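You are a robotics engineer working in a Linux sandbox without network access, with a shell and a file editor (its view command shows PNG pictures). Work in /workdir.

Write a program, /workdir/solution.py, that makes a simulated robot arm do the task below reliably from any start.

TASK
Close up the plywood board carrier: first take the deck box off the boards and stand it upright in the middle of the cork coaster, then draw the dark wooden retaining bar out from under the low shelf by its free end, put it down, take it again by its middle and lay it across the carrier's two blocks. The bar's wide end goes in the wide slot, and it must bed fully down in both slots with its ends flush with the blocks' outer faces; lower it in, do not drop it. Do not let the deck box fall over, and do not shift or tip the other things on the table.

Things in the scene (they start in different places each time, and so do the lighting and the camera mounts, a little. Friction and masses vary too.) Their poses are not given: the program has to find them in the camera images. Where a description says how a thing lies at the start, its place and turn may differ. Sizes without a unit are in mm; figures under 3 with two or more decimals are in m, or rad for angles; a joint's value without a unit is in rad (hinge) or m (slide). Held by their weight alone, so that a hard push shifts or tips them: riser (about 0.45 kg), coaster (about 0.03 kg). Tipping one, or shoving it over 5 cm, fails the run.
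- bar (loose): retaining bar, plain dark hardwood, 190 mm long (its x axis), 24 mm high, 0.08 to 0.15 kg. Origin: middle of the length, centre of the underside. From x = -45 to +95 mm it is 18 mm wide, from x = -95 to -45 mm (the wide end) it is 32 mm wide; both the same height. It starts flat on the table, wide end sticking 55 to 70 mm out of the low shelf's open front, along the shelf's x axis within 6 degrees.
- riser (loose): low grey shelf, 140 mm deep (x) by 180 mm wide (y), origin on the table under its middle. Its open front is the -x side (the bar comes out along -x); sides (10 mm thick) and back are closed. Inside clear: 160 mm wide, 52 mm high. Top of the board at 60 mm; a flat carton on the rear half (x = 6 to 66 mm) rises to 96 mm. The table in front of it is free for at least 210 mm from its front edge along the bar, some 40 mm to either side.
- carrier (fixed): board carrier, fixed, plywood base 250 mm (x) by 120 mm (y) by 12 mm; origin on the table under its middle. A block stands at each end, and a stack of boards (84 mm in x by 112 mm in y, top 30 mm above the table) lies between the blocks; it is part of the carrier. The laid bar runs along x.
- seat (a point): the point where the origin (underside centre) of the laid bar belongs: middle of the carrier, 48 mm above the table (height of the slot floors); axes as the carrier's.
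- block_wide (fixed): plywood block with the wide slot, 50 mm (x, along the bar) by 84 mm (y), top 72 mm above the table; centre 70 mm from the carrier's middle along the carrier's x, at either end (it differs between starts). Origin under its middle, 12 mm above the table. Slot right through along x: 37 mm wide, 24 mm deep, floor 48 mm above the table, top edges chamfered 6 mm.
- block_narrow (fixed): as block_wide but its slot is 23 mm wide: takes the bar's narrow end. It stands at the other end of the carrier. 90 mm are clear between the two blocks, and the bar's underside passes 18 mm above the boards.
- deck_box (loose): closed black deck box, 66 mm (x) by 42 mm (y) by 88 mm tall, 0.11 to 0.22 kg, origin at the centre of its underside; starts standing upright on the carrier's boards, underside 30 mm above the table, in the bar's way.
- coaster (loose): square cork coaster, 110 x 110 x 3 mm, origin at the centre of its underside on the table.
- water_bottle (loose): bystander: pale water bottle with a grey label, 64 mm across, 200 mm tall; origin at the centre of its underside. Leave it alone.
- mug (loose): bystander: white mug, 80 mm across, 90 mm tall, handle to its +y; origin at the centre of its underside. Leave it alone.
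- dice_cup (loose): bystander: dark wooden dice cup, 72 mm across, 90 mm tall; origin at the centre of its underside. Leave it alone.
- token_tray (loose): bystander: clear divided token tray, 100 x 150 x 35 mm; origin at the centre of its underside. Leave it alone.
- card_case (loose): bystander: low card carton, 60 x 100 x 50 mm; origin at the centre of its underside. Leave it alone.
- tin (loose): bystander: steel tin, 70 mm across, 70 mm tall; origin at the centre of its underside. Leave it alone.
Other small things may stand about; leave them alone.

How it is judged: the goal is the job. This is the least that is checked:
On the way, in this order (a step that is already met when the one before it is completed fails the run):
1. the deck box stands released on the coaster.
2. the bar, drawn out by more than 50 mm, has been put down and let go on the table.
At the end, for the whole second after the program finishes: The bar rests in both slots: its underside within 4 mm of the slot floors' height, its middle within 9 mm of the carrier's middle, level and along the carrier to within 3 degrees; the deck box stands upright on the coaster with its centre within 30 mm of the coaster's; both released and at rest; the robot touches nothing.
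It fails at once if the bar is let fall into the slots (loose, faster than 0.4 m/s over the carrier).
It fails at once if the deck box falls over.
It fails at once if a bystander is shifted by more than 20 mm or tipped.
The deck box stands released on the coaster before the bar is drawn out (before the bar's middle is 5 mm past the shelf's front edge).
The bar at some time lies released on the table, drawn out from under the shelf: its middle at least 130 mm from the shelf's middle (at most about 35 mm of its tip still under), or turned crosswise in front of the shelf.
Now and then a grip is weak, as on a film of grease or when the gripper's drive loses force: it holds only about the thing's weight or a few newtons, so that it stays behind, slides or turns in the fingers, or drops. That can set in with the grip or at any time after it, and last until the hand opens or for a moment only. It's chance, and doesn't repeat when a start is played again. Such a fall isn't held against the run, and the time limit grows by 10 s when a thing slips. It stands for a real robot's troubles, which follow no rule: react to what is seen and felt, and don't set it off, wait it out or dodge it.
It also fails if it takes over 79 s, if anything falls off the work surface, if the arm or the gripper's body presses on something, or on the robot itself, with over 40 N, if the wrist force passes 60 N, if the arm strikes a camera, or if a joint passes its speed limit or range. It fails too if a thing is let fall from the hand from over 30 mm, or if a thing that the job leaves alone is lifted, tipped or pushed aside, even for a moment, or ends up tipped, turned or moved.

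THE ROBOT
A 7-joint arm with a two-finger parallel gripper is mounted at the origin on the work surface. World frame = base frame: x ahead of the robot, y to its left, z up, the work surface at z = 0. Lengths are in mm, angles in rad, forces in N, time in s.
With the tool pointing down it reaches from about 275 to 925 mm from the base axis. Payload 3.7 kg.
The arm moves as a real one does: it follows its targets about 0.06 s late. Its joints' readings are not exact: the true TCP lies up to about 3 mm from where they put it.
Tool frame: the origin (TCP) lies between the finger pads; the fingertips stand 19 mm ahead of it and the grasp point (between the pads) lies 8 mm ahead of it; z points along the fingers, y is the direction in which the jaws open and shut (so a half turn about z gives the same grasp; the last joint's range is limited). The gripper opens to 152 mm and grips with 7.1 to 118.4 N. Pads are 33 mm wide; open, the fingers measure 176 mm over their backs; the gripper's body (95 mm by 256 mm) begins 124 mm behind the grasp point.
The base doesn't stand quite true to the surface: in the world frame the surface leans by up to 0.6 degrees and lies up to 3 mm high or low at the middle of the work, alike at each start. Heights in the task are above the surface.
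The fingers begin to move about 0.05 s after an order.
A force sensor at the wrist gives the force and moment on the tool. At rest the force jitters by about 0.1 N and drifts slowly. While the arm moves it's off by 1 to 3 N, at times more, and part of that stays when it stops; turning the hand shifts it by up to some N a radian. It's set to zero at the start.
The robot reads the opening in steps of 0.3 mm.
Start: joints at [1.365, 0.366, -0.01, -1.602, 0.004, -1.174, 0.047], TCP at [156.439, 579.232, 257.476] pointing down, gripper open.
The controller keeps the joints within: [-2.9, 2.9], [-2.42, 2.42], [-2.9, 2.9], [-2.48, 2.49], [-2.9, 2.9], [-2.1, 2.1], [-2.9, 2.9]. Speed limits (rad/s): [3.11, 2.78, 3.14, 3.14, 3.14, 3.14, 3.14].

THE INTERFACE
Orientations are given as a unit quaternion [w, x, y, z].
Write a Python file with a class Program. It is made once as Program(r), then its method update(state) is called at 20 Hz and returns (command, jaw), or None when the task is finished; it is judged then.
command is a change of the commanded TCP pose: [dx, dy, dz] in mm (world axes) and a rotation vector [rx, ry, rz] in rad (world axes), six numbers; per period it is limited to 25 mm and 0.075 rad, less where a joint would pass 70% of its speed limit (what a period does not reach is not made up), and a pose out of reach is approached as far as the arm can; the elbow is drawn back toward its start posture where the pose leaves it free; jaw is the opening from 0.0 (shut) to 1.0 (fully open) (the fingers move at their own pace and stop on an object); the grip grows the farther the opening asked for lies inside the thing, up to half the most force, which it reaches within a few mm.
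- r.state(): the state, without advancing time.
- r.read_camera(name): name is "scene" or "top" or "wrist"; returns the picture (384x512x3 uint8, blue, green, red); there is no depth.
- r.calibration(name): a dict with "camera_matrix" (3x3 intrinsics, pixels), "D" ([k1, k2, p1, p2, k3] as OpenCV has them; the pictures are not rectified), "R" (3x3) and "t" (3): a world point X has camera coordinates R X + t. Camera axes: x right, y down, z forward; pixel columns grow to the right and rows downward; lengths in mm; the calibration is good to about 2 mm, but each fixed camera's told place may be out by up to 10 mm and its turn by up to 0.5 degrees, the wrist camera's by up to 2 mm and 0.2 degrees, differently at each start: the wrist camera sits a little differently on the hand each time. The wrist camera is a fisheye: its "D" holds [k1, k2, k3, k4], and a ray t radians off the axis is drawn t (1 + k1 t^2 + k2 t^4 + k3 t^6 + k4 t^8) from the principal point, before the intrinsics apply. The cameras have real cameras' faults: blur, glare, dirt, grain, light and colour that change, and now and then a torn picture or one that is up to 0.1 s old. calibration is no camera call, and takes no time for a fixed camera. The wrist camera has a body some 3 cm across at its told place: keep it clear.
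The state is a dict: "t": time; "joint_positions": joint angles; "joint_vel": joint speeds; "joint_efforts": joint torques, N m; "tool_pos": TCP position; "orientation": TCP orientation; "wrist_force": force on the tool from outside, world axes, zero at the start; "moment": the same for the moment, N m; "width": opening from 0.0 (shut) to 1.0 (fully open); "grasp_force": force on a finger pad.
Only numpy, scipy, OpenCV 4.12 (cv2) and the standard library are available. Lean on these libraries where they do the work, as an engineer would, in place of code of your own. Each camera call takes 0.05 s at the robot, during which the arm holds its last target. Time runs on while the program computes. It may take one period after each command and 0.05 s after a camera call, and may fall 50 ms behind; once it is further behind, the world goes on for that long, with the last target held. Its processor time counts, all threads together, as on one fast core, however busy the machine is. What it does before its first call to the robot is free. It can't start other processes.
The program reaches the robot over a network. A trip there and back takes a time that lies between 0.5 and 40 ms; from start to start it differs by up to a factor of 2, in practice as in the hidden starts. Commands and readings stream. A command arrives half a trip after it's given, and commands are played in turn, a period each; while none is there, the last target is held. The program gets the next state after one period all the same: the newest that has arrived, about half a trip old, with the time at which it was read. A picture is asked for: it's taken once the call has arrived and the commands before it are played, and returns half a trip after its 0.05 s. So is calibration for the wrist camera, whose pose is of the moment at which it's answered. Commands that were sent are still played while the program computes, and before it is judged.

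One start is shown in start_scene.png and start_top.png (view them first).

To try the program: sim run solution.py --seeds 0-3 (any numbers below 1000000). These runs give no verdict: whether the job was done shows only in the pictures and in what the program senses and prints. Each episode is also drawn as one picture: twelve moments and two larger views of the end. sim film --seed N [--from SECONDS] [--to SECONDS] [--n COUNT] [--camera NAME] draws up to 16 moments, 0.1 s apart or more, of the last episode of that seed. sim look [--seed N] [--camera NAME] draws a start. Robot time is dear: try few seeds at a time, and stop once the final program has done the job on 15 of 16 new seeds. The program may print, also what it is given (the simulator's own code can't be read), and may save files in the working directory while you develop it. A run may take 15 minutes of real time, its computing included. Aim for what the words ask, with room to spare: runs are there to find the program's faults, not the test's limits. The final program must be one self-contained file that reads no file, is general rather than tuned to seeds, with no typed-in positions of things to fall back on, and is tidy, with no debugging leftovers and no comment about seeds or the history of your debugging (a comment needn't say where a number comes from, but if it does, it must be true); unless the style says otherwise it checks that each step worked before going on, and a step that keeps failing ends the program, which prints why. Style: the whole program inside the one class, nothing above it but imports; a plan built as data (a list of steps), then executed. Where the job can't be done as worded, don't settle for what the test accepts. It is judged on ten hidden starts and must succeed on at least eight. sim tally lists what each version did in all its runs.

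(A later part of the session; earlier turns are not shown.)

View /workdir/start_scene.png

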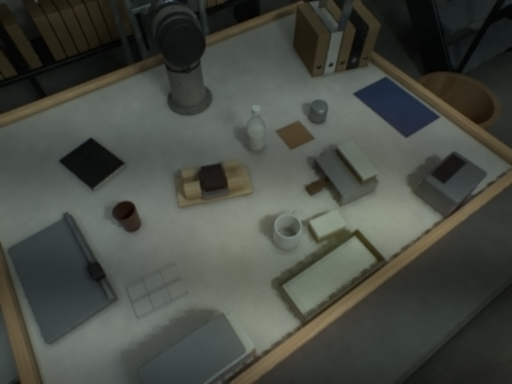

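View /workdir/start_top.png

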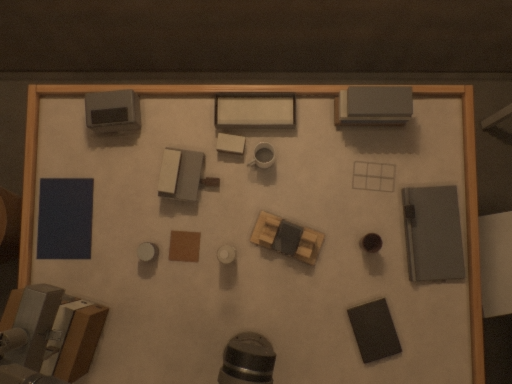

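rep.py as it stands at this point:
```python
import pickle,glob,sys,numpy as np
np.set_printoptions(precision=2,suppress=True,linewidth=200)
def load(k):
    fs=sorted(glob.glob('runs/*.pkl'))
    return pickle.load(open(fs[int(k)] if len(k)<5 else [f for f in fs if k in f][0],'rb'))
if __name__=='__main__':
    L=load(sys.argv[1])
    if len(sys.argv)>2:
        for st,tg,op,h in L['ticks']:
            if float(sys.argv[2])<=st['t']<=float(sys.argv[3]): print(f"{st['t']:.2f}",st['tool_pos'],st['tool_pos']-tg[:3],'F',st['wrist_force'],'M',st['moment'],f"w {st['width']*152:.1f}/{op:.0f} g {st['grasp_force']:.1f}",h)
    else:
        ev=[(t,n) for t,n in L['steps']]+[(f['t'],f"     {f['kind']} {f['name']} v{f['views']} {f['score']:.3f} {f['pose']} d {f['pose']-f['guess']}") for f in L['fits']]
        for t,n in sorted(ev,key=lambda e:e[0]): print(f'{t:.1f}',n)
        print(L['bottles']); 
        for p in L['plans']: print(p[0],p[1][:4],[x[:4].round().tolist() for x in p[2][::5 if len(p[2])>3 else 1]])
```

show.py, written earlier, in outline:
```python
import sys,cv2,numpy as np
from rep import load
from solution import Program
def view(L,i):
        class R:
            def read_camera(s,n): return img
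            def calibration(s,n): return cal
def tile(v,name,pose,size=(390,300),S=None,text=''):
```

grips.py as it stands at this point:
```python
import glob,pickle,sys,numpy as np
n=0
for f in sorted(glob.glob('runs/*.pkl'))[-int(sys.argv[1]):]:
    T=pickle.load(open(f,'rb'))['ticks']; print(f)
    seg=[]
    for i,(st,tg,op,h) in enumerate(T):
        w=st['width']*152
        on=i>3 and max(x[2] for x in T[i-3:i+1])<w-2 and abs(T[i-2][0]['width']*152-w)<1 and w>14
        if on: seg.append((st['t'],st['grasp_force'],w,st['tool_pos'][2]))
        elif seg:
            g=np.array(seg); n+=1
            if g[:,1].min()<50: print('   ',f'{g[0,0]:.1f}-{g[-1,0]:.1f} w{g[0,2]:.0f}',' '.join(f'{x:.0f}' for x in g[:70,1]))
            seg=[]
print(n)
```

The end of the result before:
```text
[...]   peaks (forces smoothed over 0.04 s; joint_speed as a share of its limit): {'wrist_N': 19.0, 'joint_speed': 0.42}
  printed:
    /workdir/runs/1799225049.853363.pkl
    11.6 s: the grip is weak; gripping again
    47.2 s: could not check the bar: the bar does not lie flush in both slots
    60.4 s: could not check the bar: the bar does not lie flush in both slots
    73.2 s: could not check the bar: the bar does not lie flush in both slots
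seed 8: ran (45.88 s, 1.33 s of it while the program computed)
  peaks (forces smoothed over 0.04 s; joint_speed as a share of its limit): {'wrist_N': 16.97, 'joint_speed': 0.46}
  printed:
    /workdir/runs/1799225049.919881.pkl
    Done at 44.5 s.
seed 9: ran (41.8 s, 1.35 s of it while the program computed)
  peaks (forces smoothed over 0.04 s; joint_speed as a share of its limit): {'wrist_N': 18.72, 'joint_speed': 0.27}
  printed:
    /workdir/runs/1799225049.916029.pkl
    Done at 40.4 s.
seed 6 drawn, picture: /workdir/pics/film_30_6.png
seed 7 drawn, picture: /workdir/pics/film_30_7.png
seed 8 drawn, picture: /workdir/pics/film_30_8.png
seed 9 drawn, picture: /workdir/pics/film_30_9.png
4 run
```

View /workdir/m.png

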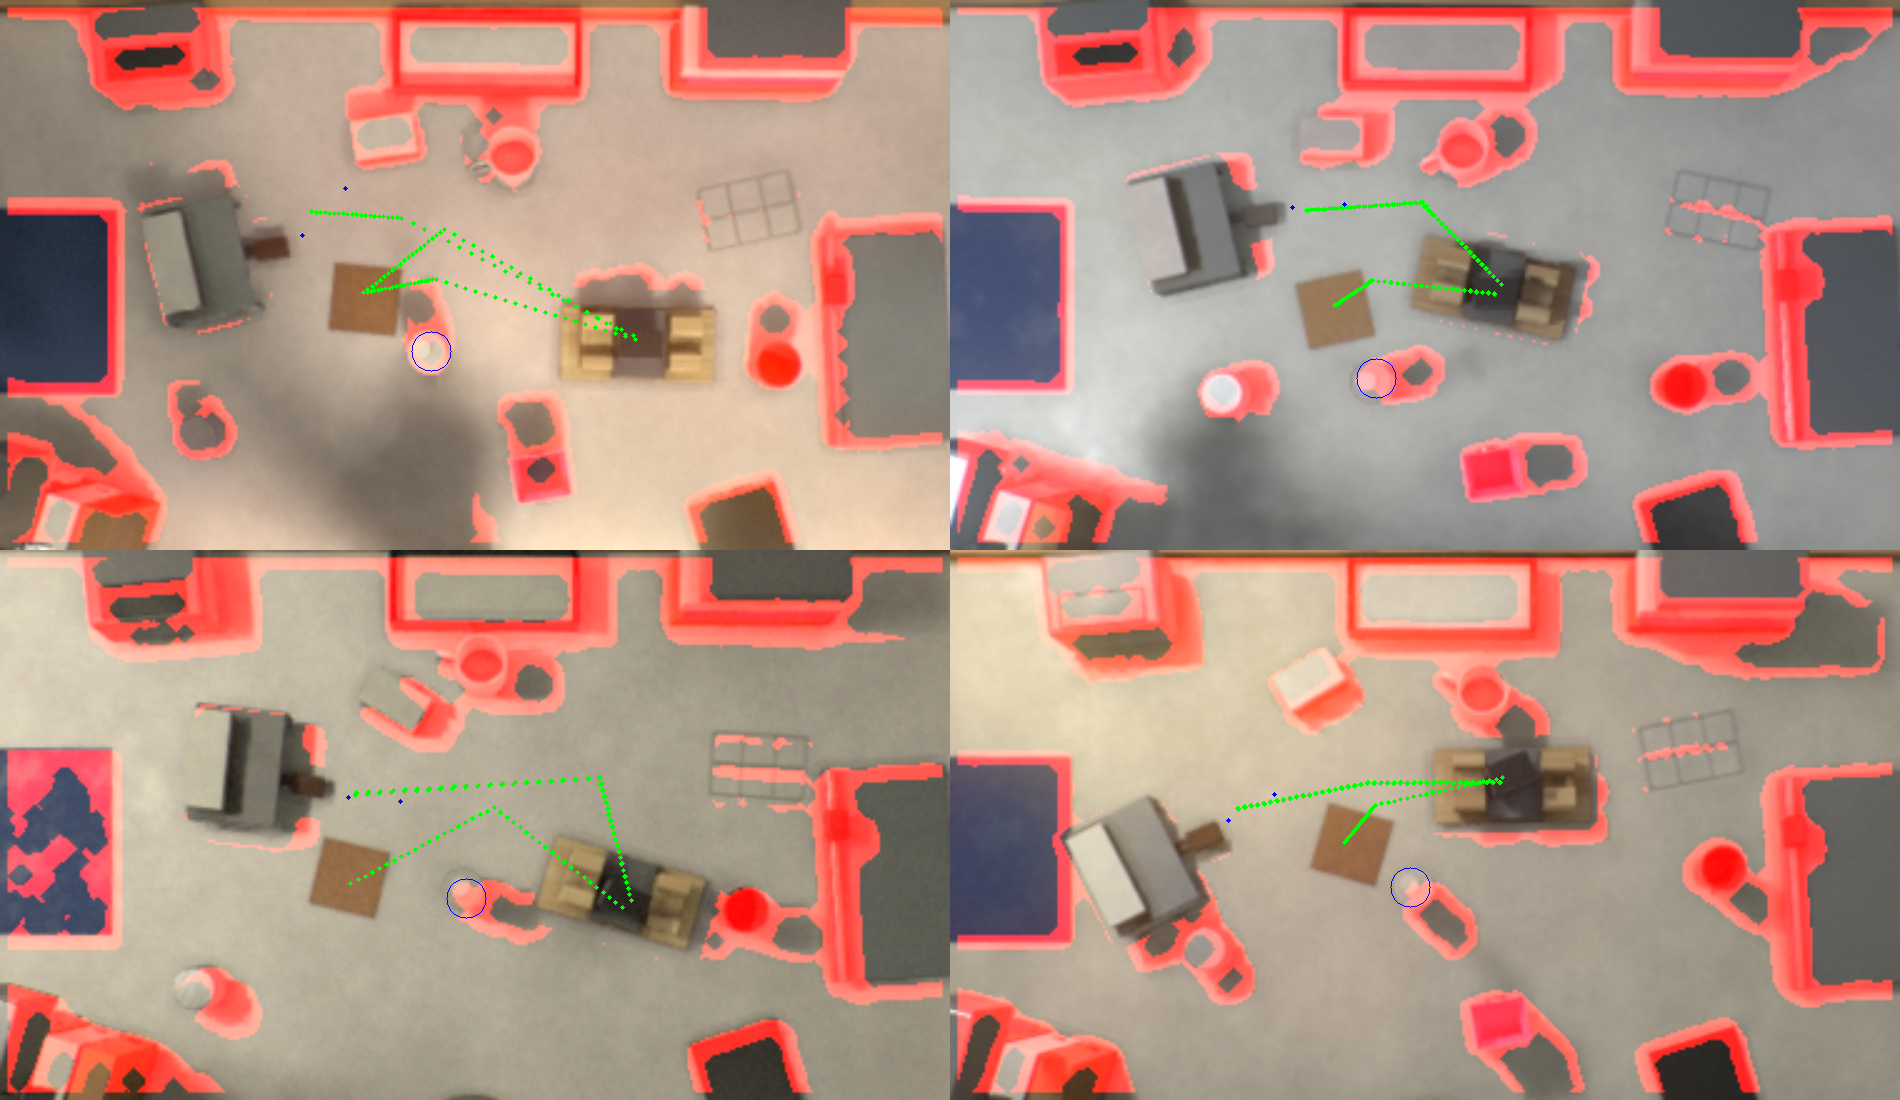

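```bash
cd /workdir; python3 rep.py 925751 | awk '$1>30 && $1<73'; python3 rep.py 853363 | awk '$1>35 && $1<61'; python3 show.py 925751,853363 bar,carrier 36 56
```

View /workdir/m.png

```text
33.2 lay the bar
33.2      refine bar v[13] 0.375 [614.38 274.12 -12.4    2.04   0.     0.  ] d [-0.61 -0.25  0.54  0.    0.    0.  ]
33.2      refine bar v[13] 0.332 [613.89 274.38   3.05   2.04   0.     0.  ] d [-0.5   0.26  0.    0.    0.    0.  ]
34.0      refine bar v[14] 0.429 [615.12 274.45  42.71   2.04   0.     0.  ] d [-0.62 -0.25  2.4   0.    0.    0.  ]
34.0      refine bar v[14] 0.345 [614.22 274.63  60.31   2.04   0.     0.  ] d [-0.89  0.19  0.    0.    0.    0.  ]
37.3      refine bar v[15] 0.307 [457.21 -53.1   86.04   1.53   0.     0.  ] d [ 0.66  0.25 -0.57  0.    0.    0.  ]
37.3      refine bar v[15] 0.296 [457.21 -52.1  102.62   1.53   0.     0.  ] d [0.   0.99 0.   0.   0.   0.  ]
37.3      refine carrier v[15] 0.412 [457.76 -49.21   2.5    1.53   0.     0.  ] d [-0.23  1.17  0.    0.    0.    0.  ]
39.8 check the bar
41.4      fit bar v[16] 0.391 [457.66 -58.67  50.5    1.53   0.     0.  ] d [-0.33 -8.29  0.    0.    0.    0.  ]
41.4      refine carrier v[16] 0.420 [457.87 -49.24   2.5    1.53   0.     0.  ] d [-0.11  1.15  0.    0.    0.    0.  ]
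41.8 find the bar
44.2 take the bar's middle
44.2      fit bar v[17, 18] 0.229 [449.71 -75.94   3.04   1.63   0.     0.  ] d [ -7.95 -17.27   0.     0.1    0.     0.  ]
44.2      fit bar v[17, 18] 0.371 [458.65 -44.52  50.5    1.53   0.     0.  ] d [ 0.99 14.15  0.   -0.    0.    0.  ]
44.2      fit bar v[17, 18] 0.279 [458.19 -41.26  74.5    1.52   0.     0.  ] d [ 0.53 17.41  0.   -0.02  0.    0.  ]
44.2      fit bar v[17, 18] 0.304 [505.4  -26.21   3.04   1.48   0.     0.  ] d [32.25  7.05  0.   -0.08  0.    0.  ]
44.2      fit bar v[17, 18] 0.370 [458.62 -44.45  50.5    1.53   0.     0.  ] d [-14.53 -11.19   0.    -0.03   0.     0.  ]
44.2      fit bar v[17, 18] 0.279 [458.22 -41.19  74.5    1.52   0.     0.  ] d [-14.93  -7.93   0.    -0.05   0.     0.  ]
44.2      fit bar v[17, 18] 0.318 [478.96 -34.5    3.04   1.79   0.     0.  ] d [-19.47 -28.95   0.     0.17   0.     0.  ]
44.2      fit bar v[17, 18] 0.177 [478.69 -44.77  50.5    1.58   0.     0.  ] d [-19.74 -39.21   0.    -0.03   0.     0.  ]
44.2      fit bar v[17, 18] 0.143 [505.79 -28.64  74.5    1.46   0.     0.  ] d [  7.36 -23.08   0.    -0.15   0.     0.  ]
44.2      fit bar v[17, 18] 0.307 [505.31 -26.36   3.04   1.48   0.     0.  ] d [-19.42 -49.16   0.    -0.18   0.     0.  ]
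44.2      fit bar v[17, 18] 0.121 [509.1    4.24  50.5    1.45   0.     0.  ] d [-15.63 -18.56   0.    -0.22   0.     0.  ]
44.2      fit bar v[17, 18] 0.139 [509.33   6.21  74.5    1.44   0.     0.  ] d [-15.4  -16.59   0.    -0.23   0.     0.  ]
44.2      fit bar v[17, 18] 0.094 [527.69  28.57   3.04   1.46   0.     0.  ] d [-24.61 -22.23   0.    -0.26   0.     0.  ]
44.2      fit bar v[17, 18] 0.091 [531.34  95.11   3.04   1.63   0.     0.  ] d [-41.99  22.5    0.    -0.13   0.     0.  ]
46.4      fit bar v[19] 0.450 [458.88 -43.82  50.5    1.52   0.     0.  ] d [ 0.23  0.7   0.   -0.02  0.    0.  ]
48.9 lay the bar
48.9      refine bar v[20] 0.272 [457.44 -48.19  39.98   1.51   0.     0.  ] d [ 1.36 -0.65  5.32  0.    0.    0.  ]
48.9      refine bar v[20] 0.249 [455.65 -46.73  50.66   1.51   0.     0.  ] d [-1.79  1.46  0.    0.    0.    0.  ]
49.7      refine bar v[21] 0.298 [459.8  -44.8   93.55   1.52   0.     0.  ] d [ 0.59 -0.78  5.33  0.    0.    0.  ]
49.7      refine bar v[21] 0.291 [459.74 -46.65 104.22   1.52   0.     0.  ] d [-0.07 -1.85  0.    0.    0.    0.  ]
50.7      refine bar v[22] 0.330 [458.19 -53.7   96.33   1.53   0.     0.  ] d [ 0.64 -0.14  1.    0.    0.    0.  ]
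50.7      refine bar v[22] 0.296 [458.15 -54.11 103.33   1.53   0.     0.  ] d [-0.04 -0.41  0.    0.    0.    0.  ]
50.7      refine carrier v[22] 0.406 [457.91 -49.73   2.5    1.53   0.     0.  ] d [-0.07  0.65  0.    0.    0.    0.  ]
53.6 check the bar
55.2      fit bar v[23] 0.401 [457.71 -59.28  50.5    1.54   0.     0.  ] d [-0.28 -8.9   0.    0.    0.    0.  ]
55.2      refine carrier v[23] 0.436 [457.86 -49.59   2.5    1.53   0.     0.  ] d [-0.12  0.8   0.    0.    0.    0.  ]
55.6 find the bar
58.1 take the bar's middle
58.1      fit bar v[24, 25] 0.214 [452.01 -74.81   3.04   1.56   0.     0.  ] d [ -5.7  -15.53   0.     0.03   0.     0.  ]
58.1      fit bar v[24, 25] 0.356 [458.76 -44.9   50.5    1.55   0.     0.  ] d [ 1.05 14.38  0.    0.01  0.    0.  ]
58.1      fit bar v[24, 25] 0.251 [457.82 -42.66  74.5    1.59   0.     0.  ] d [ 0.11 16.62  0.    0.06  0.    0.  ]
58.1      fit bar v[24, 25] 0.317 [414.8  -41.87   3.04   1.56   0.     0.  ] d [-44.09   1.96   0.     0.04   0.     0.  ]
58.1      fit bar v[24, 25] 0.358 [458.63 -45.76  50.5    1.55   0.     0.  ] d [-0.25 -1.93  0.    0.03  0.    0.  ]
58.1      fit bar v[24, 25] 0.281 [457.27 -42.89  74.5    1.53   0.     0.  ] d [-1.61  0.94  0.    0.02  0.    0.  ]
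59.6      fit bar v[26] 0.433 [457.65 -49.04  50.5    1.54   0.     0.  ] d [-0.98 -3.29  0.   -0.01  0.    0.  ]
62.1 lay the bar
62.1      refine bar v[27] 0.315 [455.82 -48.82  48.82   1.53   0.     0.  ] d [ 0.71 -1.88  2.21  0.    0.    0.  ]
62.1      refine bar v[27] 0.316 [455.82 -48.8   50.61   1.53   0.     0.  ] d [-0.    0.02  0.    0.    0.    0.  ]
62.9      refine bar v[28] 0.292 [458.7  -49.02  92.45   1.54   0.     0.  ] d [ 0.66 -0.83  4.29  0.    0.    0.  ]
67.6 lay the bar
67.6      refine bar v[29] 0.334 [454.24 -47.48  57.76   1.53   0.     0.  ] d [-0.1   0.37  4.68  0.    0.    0.  ]
67.6      refine bar v[29] 0.334 [454.26 -47.51  57.08   1.53   0.     0.  ] d [ 0.01 -0.03  0.    0.    0.    0.  ]
68.3      refine bar v[30] 0.332 [454.1  -45.95  92.93   1.53   0.     0.  ] d [ 0.59 -0.6   2.73  0.    0.    0.  ]
72.9 lay the bar
72.9      refine bar v[31] 0.326 [454.28 -47.12  57.35   1.53   0.     0.  ] d [-0.05  0.44  0.55  0.    0.    0.  ]
72.9      refine bar v[31] 0.325 [454.35 -47.11  56.8    1.53   0.     0.  ] d [0.07 0.01 0.   0.   0.   0.  ]
36.1 lay the bar
36.1      refine bar v[13] 0.627 [638.04 248.2  -27.8    2.97   0.     0.  ] d [ -3.01  -1.6  -22.92   0.     0.     0.  ]
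36.1      refine bar v[13] 0.552 [642.4  249.36   3.12   2.97   0.     0.  ] d [4.37 1.16 0.   0.   0.   0.  ]
36.9      refine bar v[14] 0.688 [641.71 249.41  36.6    2.97   0.     0.  ] d [ -3.89  -0.93 -25.45   0.     0.     0.  ]
36.9      refine bar v[14] 0.611 [644.86 250.33  62.05   2.97   0.     0.  ] d [3.15 0.92 0.   0.   0.   0.  ]
43.0      refine bar v[15] 0.497 [ 593.48 -257.59  103.91   -1.75    0.      0.  ] d [0.24 2.15 1.02 0.   0.   0.  ]
43.0      refine bar v[15] 0.498 [ 593.43 -258.27  102.89   -1.75    0.      0.  ] d [-0.05 -0.68  0.    0.    0.    0.  ]
43.0      refine carrier v[15] 0.544 [ 593.08 -258.9     0.83    4.54    0.      0.  ] d [1.32 1.08 0.   0.   0.   0.  ]
45.4 check the bar
47.2      fit bar v[16] 0.482 [ 593.32 -248.49   48.83    4.54    0.      0.  ] d [ 1.56 11.5   0.    0.    0.    0.  ]
47.2      refine carrier v[16] 0.542 [ 593.01 -259.65    0.83    4.54    0.      0.  ] d [ 1.26  0.34  0.   -0.    0.    0.  ]
47.6 find the bar
50.5 take the bar's middle
50.5      fit bar v[17, 18] 0.225 [ 601.69 -233.53    3.03    4.4     0.      0.  ] d [ 8.38 14.96  0.   -0.14  0.    0.  ]
50.5      fit bar v[17, 18] 0.459 [ 590.62 -262.29   48.83    4.54    0.      0.  ] d [ -2.7 -13.8   0.   -0.    0.    0. ]
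50.5      fit bar v[17, 18] 0.353 [ 591.35 -265.84   72.83    4.56    0.      0.  ] d [ -1.96 -17.35   0.     0.02   0.     0.  ]
51.9      fit bar v[19] 0.508 [ 590.5  -261.04   48.83    4.53    0.      0.  ] d [-0.12  1.25  0.   -0.    0.    0.  ]
54.4 lay the bar
54.4      refine bar v[20] 0.394 [ 590.54 -261.32   35.28    4.54    0.      0.  ] d [0.39 1.69 2.39 0.   0.   0.  ]
54.4      refine bar v[20] 0.389 [ 590.   -260.76   48.89    4.54    0.      0.  ] d [-0.54  0.56  0.    0.    0.    0.  ]
55.1      refine bar v[21] 0.493 [ 592.39 -259.77   95.34    4.53    0.      0.  ] d [ 0.43  0.22 -0.89  0.    0.    0.  ]
55.1      refine bar v[21] 0.486 [ 591.91 -257.65  104.23    4.53    0.      0.  ] d [-0.48  2.12  0.    0.    0.    0.  ]
56.1      refine bar v[22] 0.508 [ 593.18 -259.86  100.02    4.54    0.      0.  ] d [ 0.16  1.01 -0.36  0.    0.    0.  ]
56.1      refine bar v[22] 0.513 [ 593.23 -257.18  104.38    4.54    0.      0.  ] d [0.05 2.68 0.   0.   0.   0.  ]
56.1      refine carrier v[22] 0.538 [ 592.69 -258.74    0.83    4.54    0.      0.  ] d [0.94 1.25 0.   0.   0.   0.  ]
58.9 check the bar
60.4      fit bar v[23] 0.469 [ 593.66 -249.57   48.83    4.54    0.      0.  ] d [ 1.91 10.42  0.    0.    0.    0.  ]
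60.4      refine carrier v[23] 0.532 [ 593.04 -259.77    0.83    4.54    0.      0.  ] d [1.29 0.22 0.   0.   0.   0.  ]
60.8 find the bar
```

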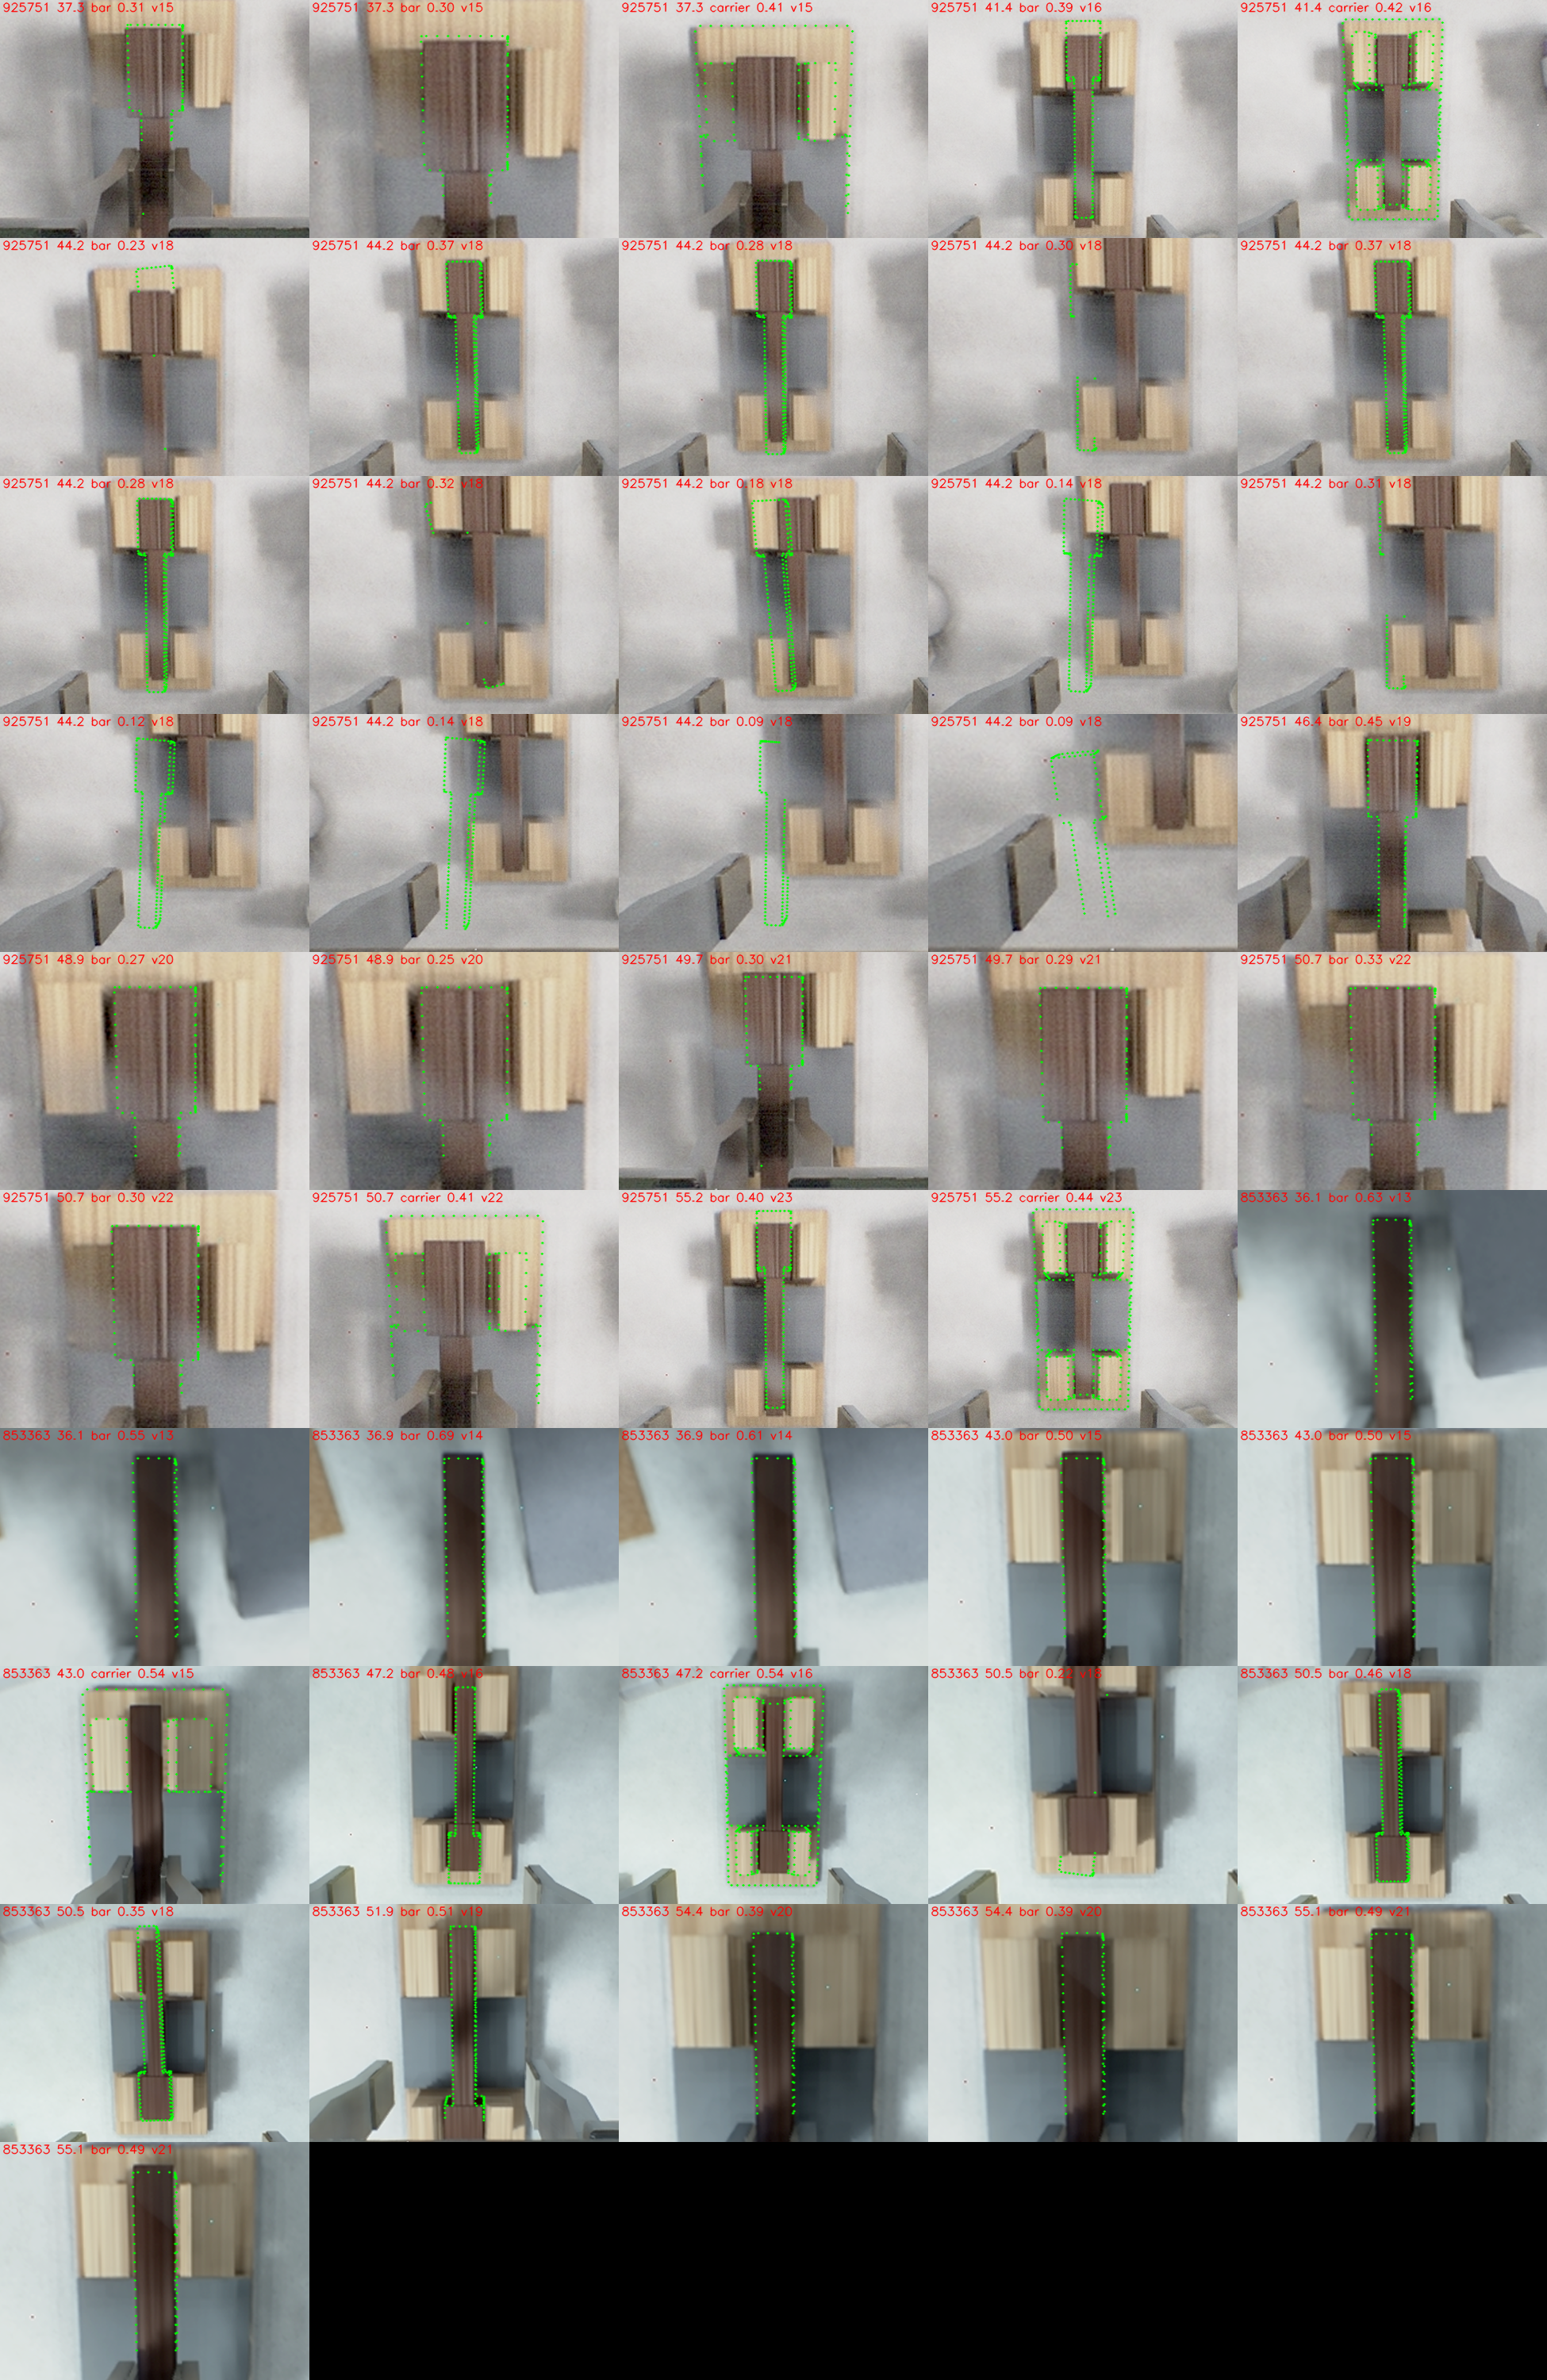

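```bash
cd /workdir; cat > bench.py <<'E'
import glob,pickle,sys,numpy as np,cv2,itertools
from show import *
from multiprocessing import Pool
files=sorted(glob.glob('runs/*.pkl')); Ls=[pickle.load(open(f,'rb')) for f in files]; Ls=[L for L in Ls if 'mount' in L]
base=Program.make_view
def run(cfg):
    lin,gains,ends=cfg
    def mv(self,name,image,cal):
        v=base(self,name,image,cal)
        if lin:
            b=np.exp(v.tone[...,0]*lin); den=cv2.GaussianBlur(b,None,3.5)*lin
            for g,sig in zip(v.gradients,(.8,1.8)):
                s=cv2.GaussianBlur(b,None,sig)
                g[...,0]=cv2.Sobel(s,-1,1,0,scale=(.6+sig/2)/8)/den; g[...,2]=cv2.Sobel(s,-1,0,1,scale=(.6+sig/2)/8)/den
        return v
    Program.make_view=mv
    a=P.edge_model(P.BAR,5,gains); b=P.edge_model(P.BAR,ends,gains)
    ka=a.tangents[:,1]==0; kb=b.tangents[:,1]==1
    a.points=np.r_[a.points[ka],b.points[kb]]; a.tangents=np.r_[a.tangents[ka],b.tangents[kb]]; P.models['bar']=a
    hand=[];dz=[];seat=[];stub=[];tab=[]
    for L in Ls:
        step=lambda t:[n for s,n in L['steps'] if s<t+1e-6]
        seen=set();prev=None
        tick=lambda t:min(L['ticks'],key=lambda x:abs(x[0]['t']-t))
        endpose=None
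        for f in L['fits']:
            if f['name']!='bar' or f['views'][-1] in seen: continue
            i=f['views'][-1]; seen.add(i); v=view(L,i); v.screens=f['screens'][-1]
            st=L['views'][i][3]; w=st['width']*152
            if w<20:
                yaw=np.pi*round((f['pose'][3]-v.hand[3])/np.pi)
                e=P.pose(*P.to_world(v.hand,(11*np.cos(yaw),0,-25)),v.hand[3]+yaw)
                rough=[P.search('bar',[v],e-P.pose(0,0,d),P.grid(P.span(12,2),[-1,1]),[0])[0] for d in range(0,24,4)]
                s,p=P.refine('bar',[v],max(rough,key=lambda x:x[0])[1],(0,1,2))
                s,q=P.refine('bar',[v],np.r_[p[:2],e[2:]],(0,1))
                hand.append([*P.to_local(e,q[:3])[:2],p[2]-e[2]])
                if prev is not None and prev[0]==i-1 and st['t']-prev[2]<7: dz.append(np.subtract(hand[-1],prev[1]))
                prev=(i,hand[-1],st['t'])
            elif f['kind']=='fit' and f['a'][:2]==(18,0.15):
                s,p=P.fit('bar',[v],f['guess'],18,.15); v.screens={'bar':p}; c=P.refine('carrier',[v],f['guess']-P.pose(0,0,48))[1]
                seat.append(P.to_local(c,p[:3])[:2])
            elif f['kind']=='fit' and f['a'][:2]==(9,0.05) and f['guess'][2]<10:
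                r=[P.fit('bar',[v],f['guess']+P.pose(*P.axes(f['guess'])[:2,0]*d),15,.05)[1] for d in (-5,5)]
                if endpose is None:
                    endpose=(f['pose'],r); 
                    nxt=[g for g in L['fits'] if g['name']=='bar' and g['t']>f['t']+1]
                    if nxt:
                        g=nxt[0]; vv=view(L,g['views'][-1]); vv.screens=g['screens'][-1]; truth=P.fit('bar',[vv],g['pose'],15,.05)[1]
                        err=P.to_local(g['guess'],truth[:3])[0]
                        stub+= [P.to_local(f['pose'],x[:3])[0]-err for x in r]
                else: tab+=[P.to_local(f['pose'],x[:3])[0] for x in r]
    hand,dz,seat=map(np.array,(hand,dz,seat))
    return f"{cfg} hand mean {hand.mean(0)} sd {hand.std(0)} | diff max {abs(dz).max(0)} sd {dz.std(0)} | seat max {abs(seat).max(0)} | stub {np.round(stub[::2],0)} {np.abs(stub).max():.0f} tab {np.abs(tab).max():.1f}"
np.set_printoptions(precision=1)
with Pool(4) as p:
    for r in p.imap(run,list(itertools.product((0,1),((.3,1.2),(.25,.6),(.5,.5),(.6,.2),(1,1)),(4,1.5)))): print(r)
E
OMP_NUM_THREADS=1 python3 bench.py
```

```text
(0, (0.3, 1.2), 4) hand mean [-0.8  0.4 -7.7] sd [1.6 0.5 6.4] | diff max [ 1.5  0.9 14.4] sd [0.7 0.4 7.2] | seat max [12.5  2.5] | stub [-1. -8.  1.  1.  2.  0.  2.  1.] 8 tab 2.0
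(0, (0.3, 1.2), 1.5) hand mean [-0.8  0.4 -8.2] sd [1.6 0.5 6.9] | diff max [ 1.2  0.6 20.6] sd [0.4 0.3 7.4] | seat max [3.4 2.5] | stub [-1.  2.  1.  1.  1. -0.  1.  0.] 2 tab 1.1
(0, (0.25, 0.6), 4) hand mean [-0.8  0.4 -6.2] sd [1.6 0.5 5.8] | diff max [ 0.9  0.9 12.1] sd [0.4 0.4 6.6] | seat max [11.4  2.5] | stub [-1. -8.  1.  1.  1.  0.  1.  4.] 8 tab 2.2
(0, (0.25, 0.6), 1.5) hand mean [-0.8  0.4 -7.7] sd [1.6 0.5 5.6] | diff max [ 1.   0.8 13.6] sd [0.3 0.4 5.2] | seat max [2.5 2.5] | stub [-1.  1.  1.  1.  1. -1.  1. -0.] 4 tab 1.3
(0, (0.5, 0.5), 4) hand mean [-0.8  0.4 -5.7] sd [1.6 0.5 4.7] | diff max [ 1.   0.8 14.9] sd [0.3 0.5 6. ] | seat max [9.8 2.3] | stub [-1. -3.  1.  1.  1.  0.  1.  4.] 5 tab 2.1
(0, (0.5, 0.5), 1.5) hand mean [-0.7  0.4 -6.5] sd [1.7 0.5 5.4] | diff max [ 1.2  0.9 15.6] sd [0.3 0.5 5.5] | seat max [2.5 2.4] | stub [-1. -4.  0.  1.  1. -1.  1.  4.] 4 tab 2.1
(0, (0.6, 0.2), 4) hand mean [-0.7  0.2 -6.6] sd [1.6 1.  6.1] | diff max [ 0.7  3.5 20.4] sd [0.3 1.3 9.3] | seat max [2.3 2.3] | stub [-0. -3.  1.  1.  0. -0.  1.  5.] 5 tab 2.5
(0, (0.6, 0.2), 1.5) hand mean [-0.7  0.3 -7.1] sd [1.7 1.2 5.8] | diff max [ 1.2  3.4 21.3] sd [0.3 1.5 7.8] | seat max [2.4 2.3] | stub [ -1.  -3.   1.   1.   1. -18.   1.   4.] 18 tab 2.5
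(0, (1, 1), 4) hand mean [-0.8  0.4 -6.5] sd [1.6 0.6 5.5] | diff max [ 1.   2.6 16. ] sd [0.4 0.8 7.2] | seat max [12.5  2.4] | stub [-2. -3.  1.  1.  1. -0.  1.  5.] 5 tab 2.2
(0, (1, 1), 1.5) hand mean [-0.7  0.4 -7.1] sd [1.7 0.5 5.7] | diff max [ 1.2  0.8 15.7] sd [0.5 0.5 6. ] | seat max [2.3 2.4] | stub [-1. -4.  1.  1.  1. -1.  0.  0.] 4 tab 2.1
(1, (0.3, 1.2), 4) hand mean [-0.9  0.4 -7.9] sd [1.6 0.5 6.7] | diff max [ 1.7  0.9 24.1] sd [0.6 0.5 7.5] | seat max [11.6  2.6] | stub [-1. -8.  1.  1.  2. -0.  2.  1.] 8 tab 2.0
(1, (0.3, 1.2), 1.5) hand mean [-0.8  0.4 -7.9] sd [1.6 0.5 7.3] | diff max [ 1.2  0.7 24.6] sd [0.5 0.3 8.7] | seat max [9.8 2.6] | stub [-1.  2.  0.  0.  1. -1.  1.  0.] 2 tab 1.2
(1, (0.25, 0.6), 4) hand mean [-0.8  0.4 -7.3] sd [1.6 0.5 5.8] | diff max [ 1.1  0.9 11.8] sd [0.4 0.5 6.5] | seat max [10.8  2.6] | stub [-1. -8.  1.  1.  2. -0.  2.  5.] 8 tab 2.1
(1, (0.25, 0.6), 1.5) hand mean [-0.8  0.4 -7.7] sd [1.6 0.5 6.2] | diff max [ 1.2  0.8 16. ] sd [0.4 0.4 5.9] | seat max [2.7 2.5] | stub [-1.  1.  1.  1.  1. -1.  1. -0.] 4 tab 1.2
(1, (0.5, 0.5), 4) hand mean [-0.8  0.2 -5.6] sd [1.6 0.9 6.4] | diff max [ 0.7  3.6 18.5] sd [ 0.3  1.1 10. ] | seat max [12.6  2.3] | stub [-2. -3.  1.  1.  1. -0.  1.  5.] 5 tab 2.2
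(1, (0.5, 0.5), 1.5) hand mean [-0.7  0.3 -6.4] sd [1.7 0.7 5.8] | diff max [ 1.1  3.4 15. ] sd [0.4 0.8 5.7] | seat max [2.7 2.4] | stub [-1. -4.  1.  1.  0. -1.  1.  4.] 4 tab 2.1
(1, (0.6, 0.2), 4) hand mean [-0.7  0.2 -6. ] sd [1.6 1.1 6.3] | diff max [ 0.8  3.6 21.8] sd [0.3 1.3 8.6] | seat max [2.7 2.3] | stub [-0. -3.  1.  1.  1. -0.  1.  5.] 5 tab 2.6
(1, (0.6, 0.2), 1.5) hand mean [-0.7  0.2 -7.3] sd [1.7 1.1 7.2] | diff max [ 1.1  3.5 34.6] sd [0.3 1.3 9.3] | seat max [2.7 2.3] | stub [ -1.  -3.   1.   1.   1. -18.  -0.   4.] 18 tab 8.5
(1, (1, 1), 4) hand mean [-0.7  0.4 -6.7] sd [1.6 0.9 5.7] | diff max [ 1.2  3.5 15.7] sd [0.5 1.1 7.4] | seat max [12.6  2.4] | stub [-1. -3.  1.  1.  1. -0.  1.  5.] 5 tab 7.4
(1, (1, 1), 1.5) hand mean [-0.8  0.3 -6.4] sd [1.7 0.9 5.4] | diff max [ 0.9  3.5 17.3] sd [0.3 1.1 5.8] | seat max [2.6 2.5] | stub [-1. -3.  1.  1.  1. -1.  1.  0.] 4 tab 2.1
```

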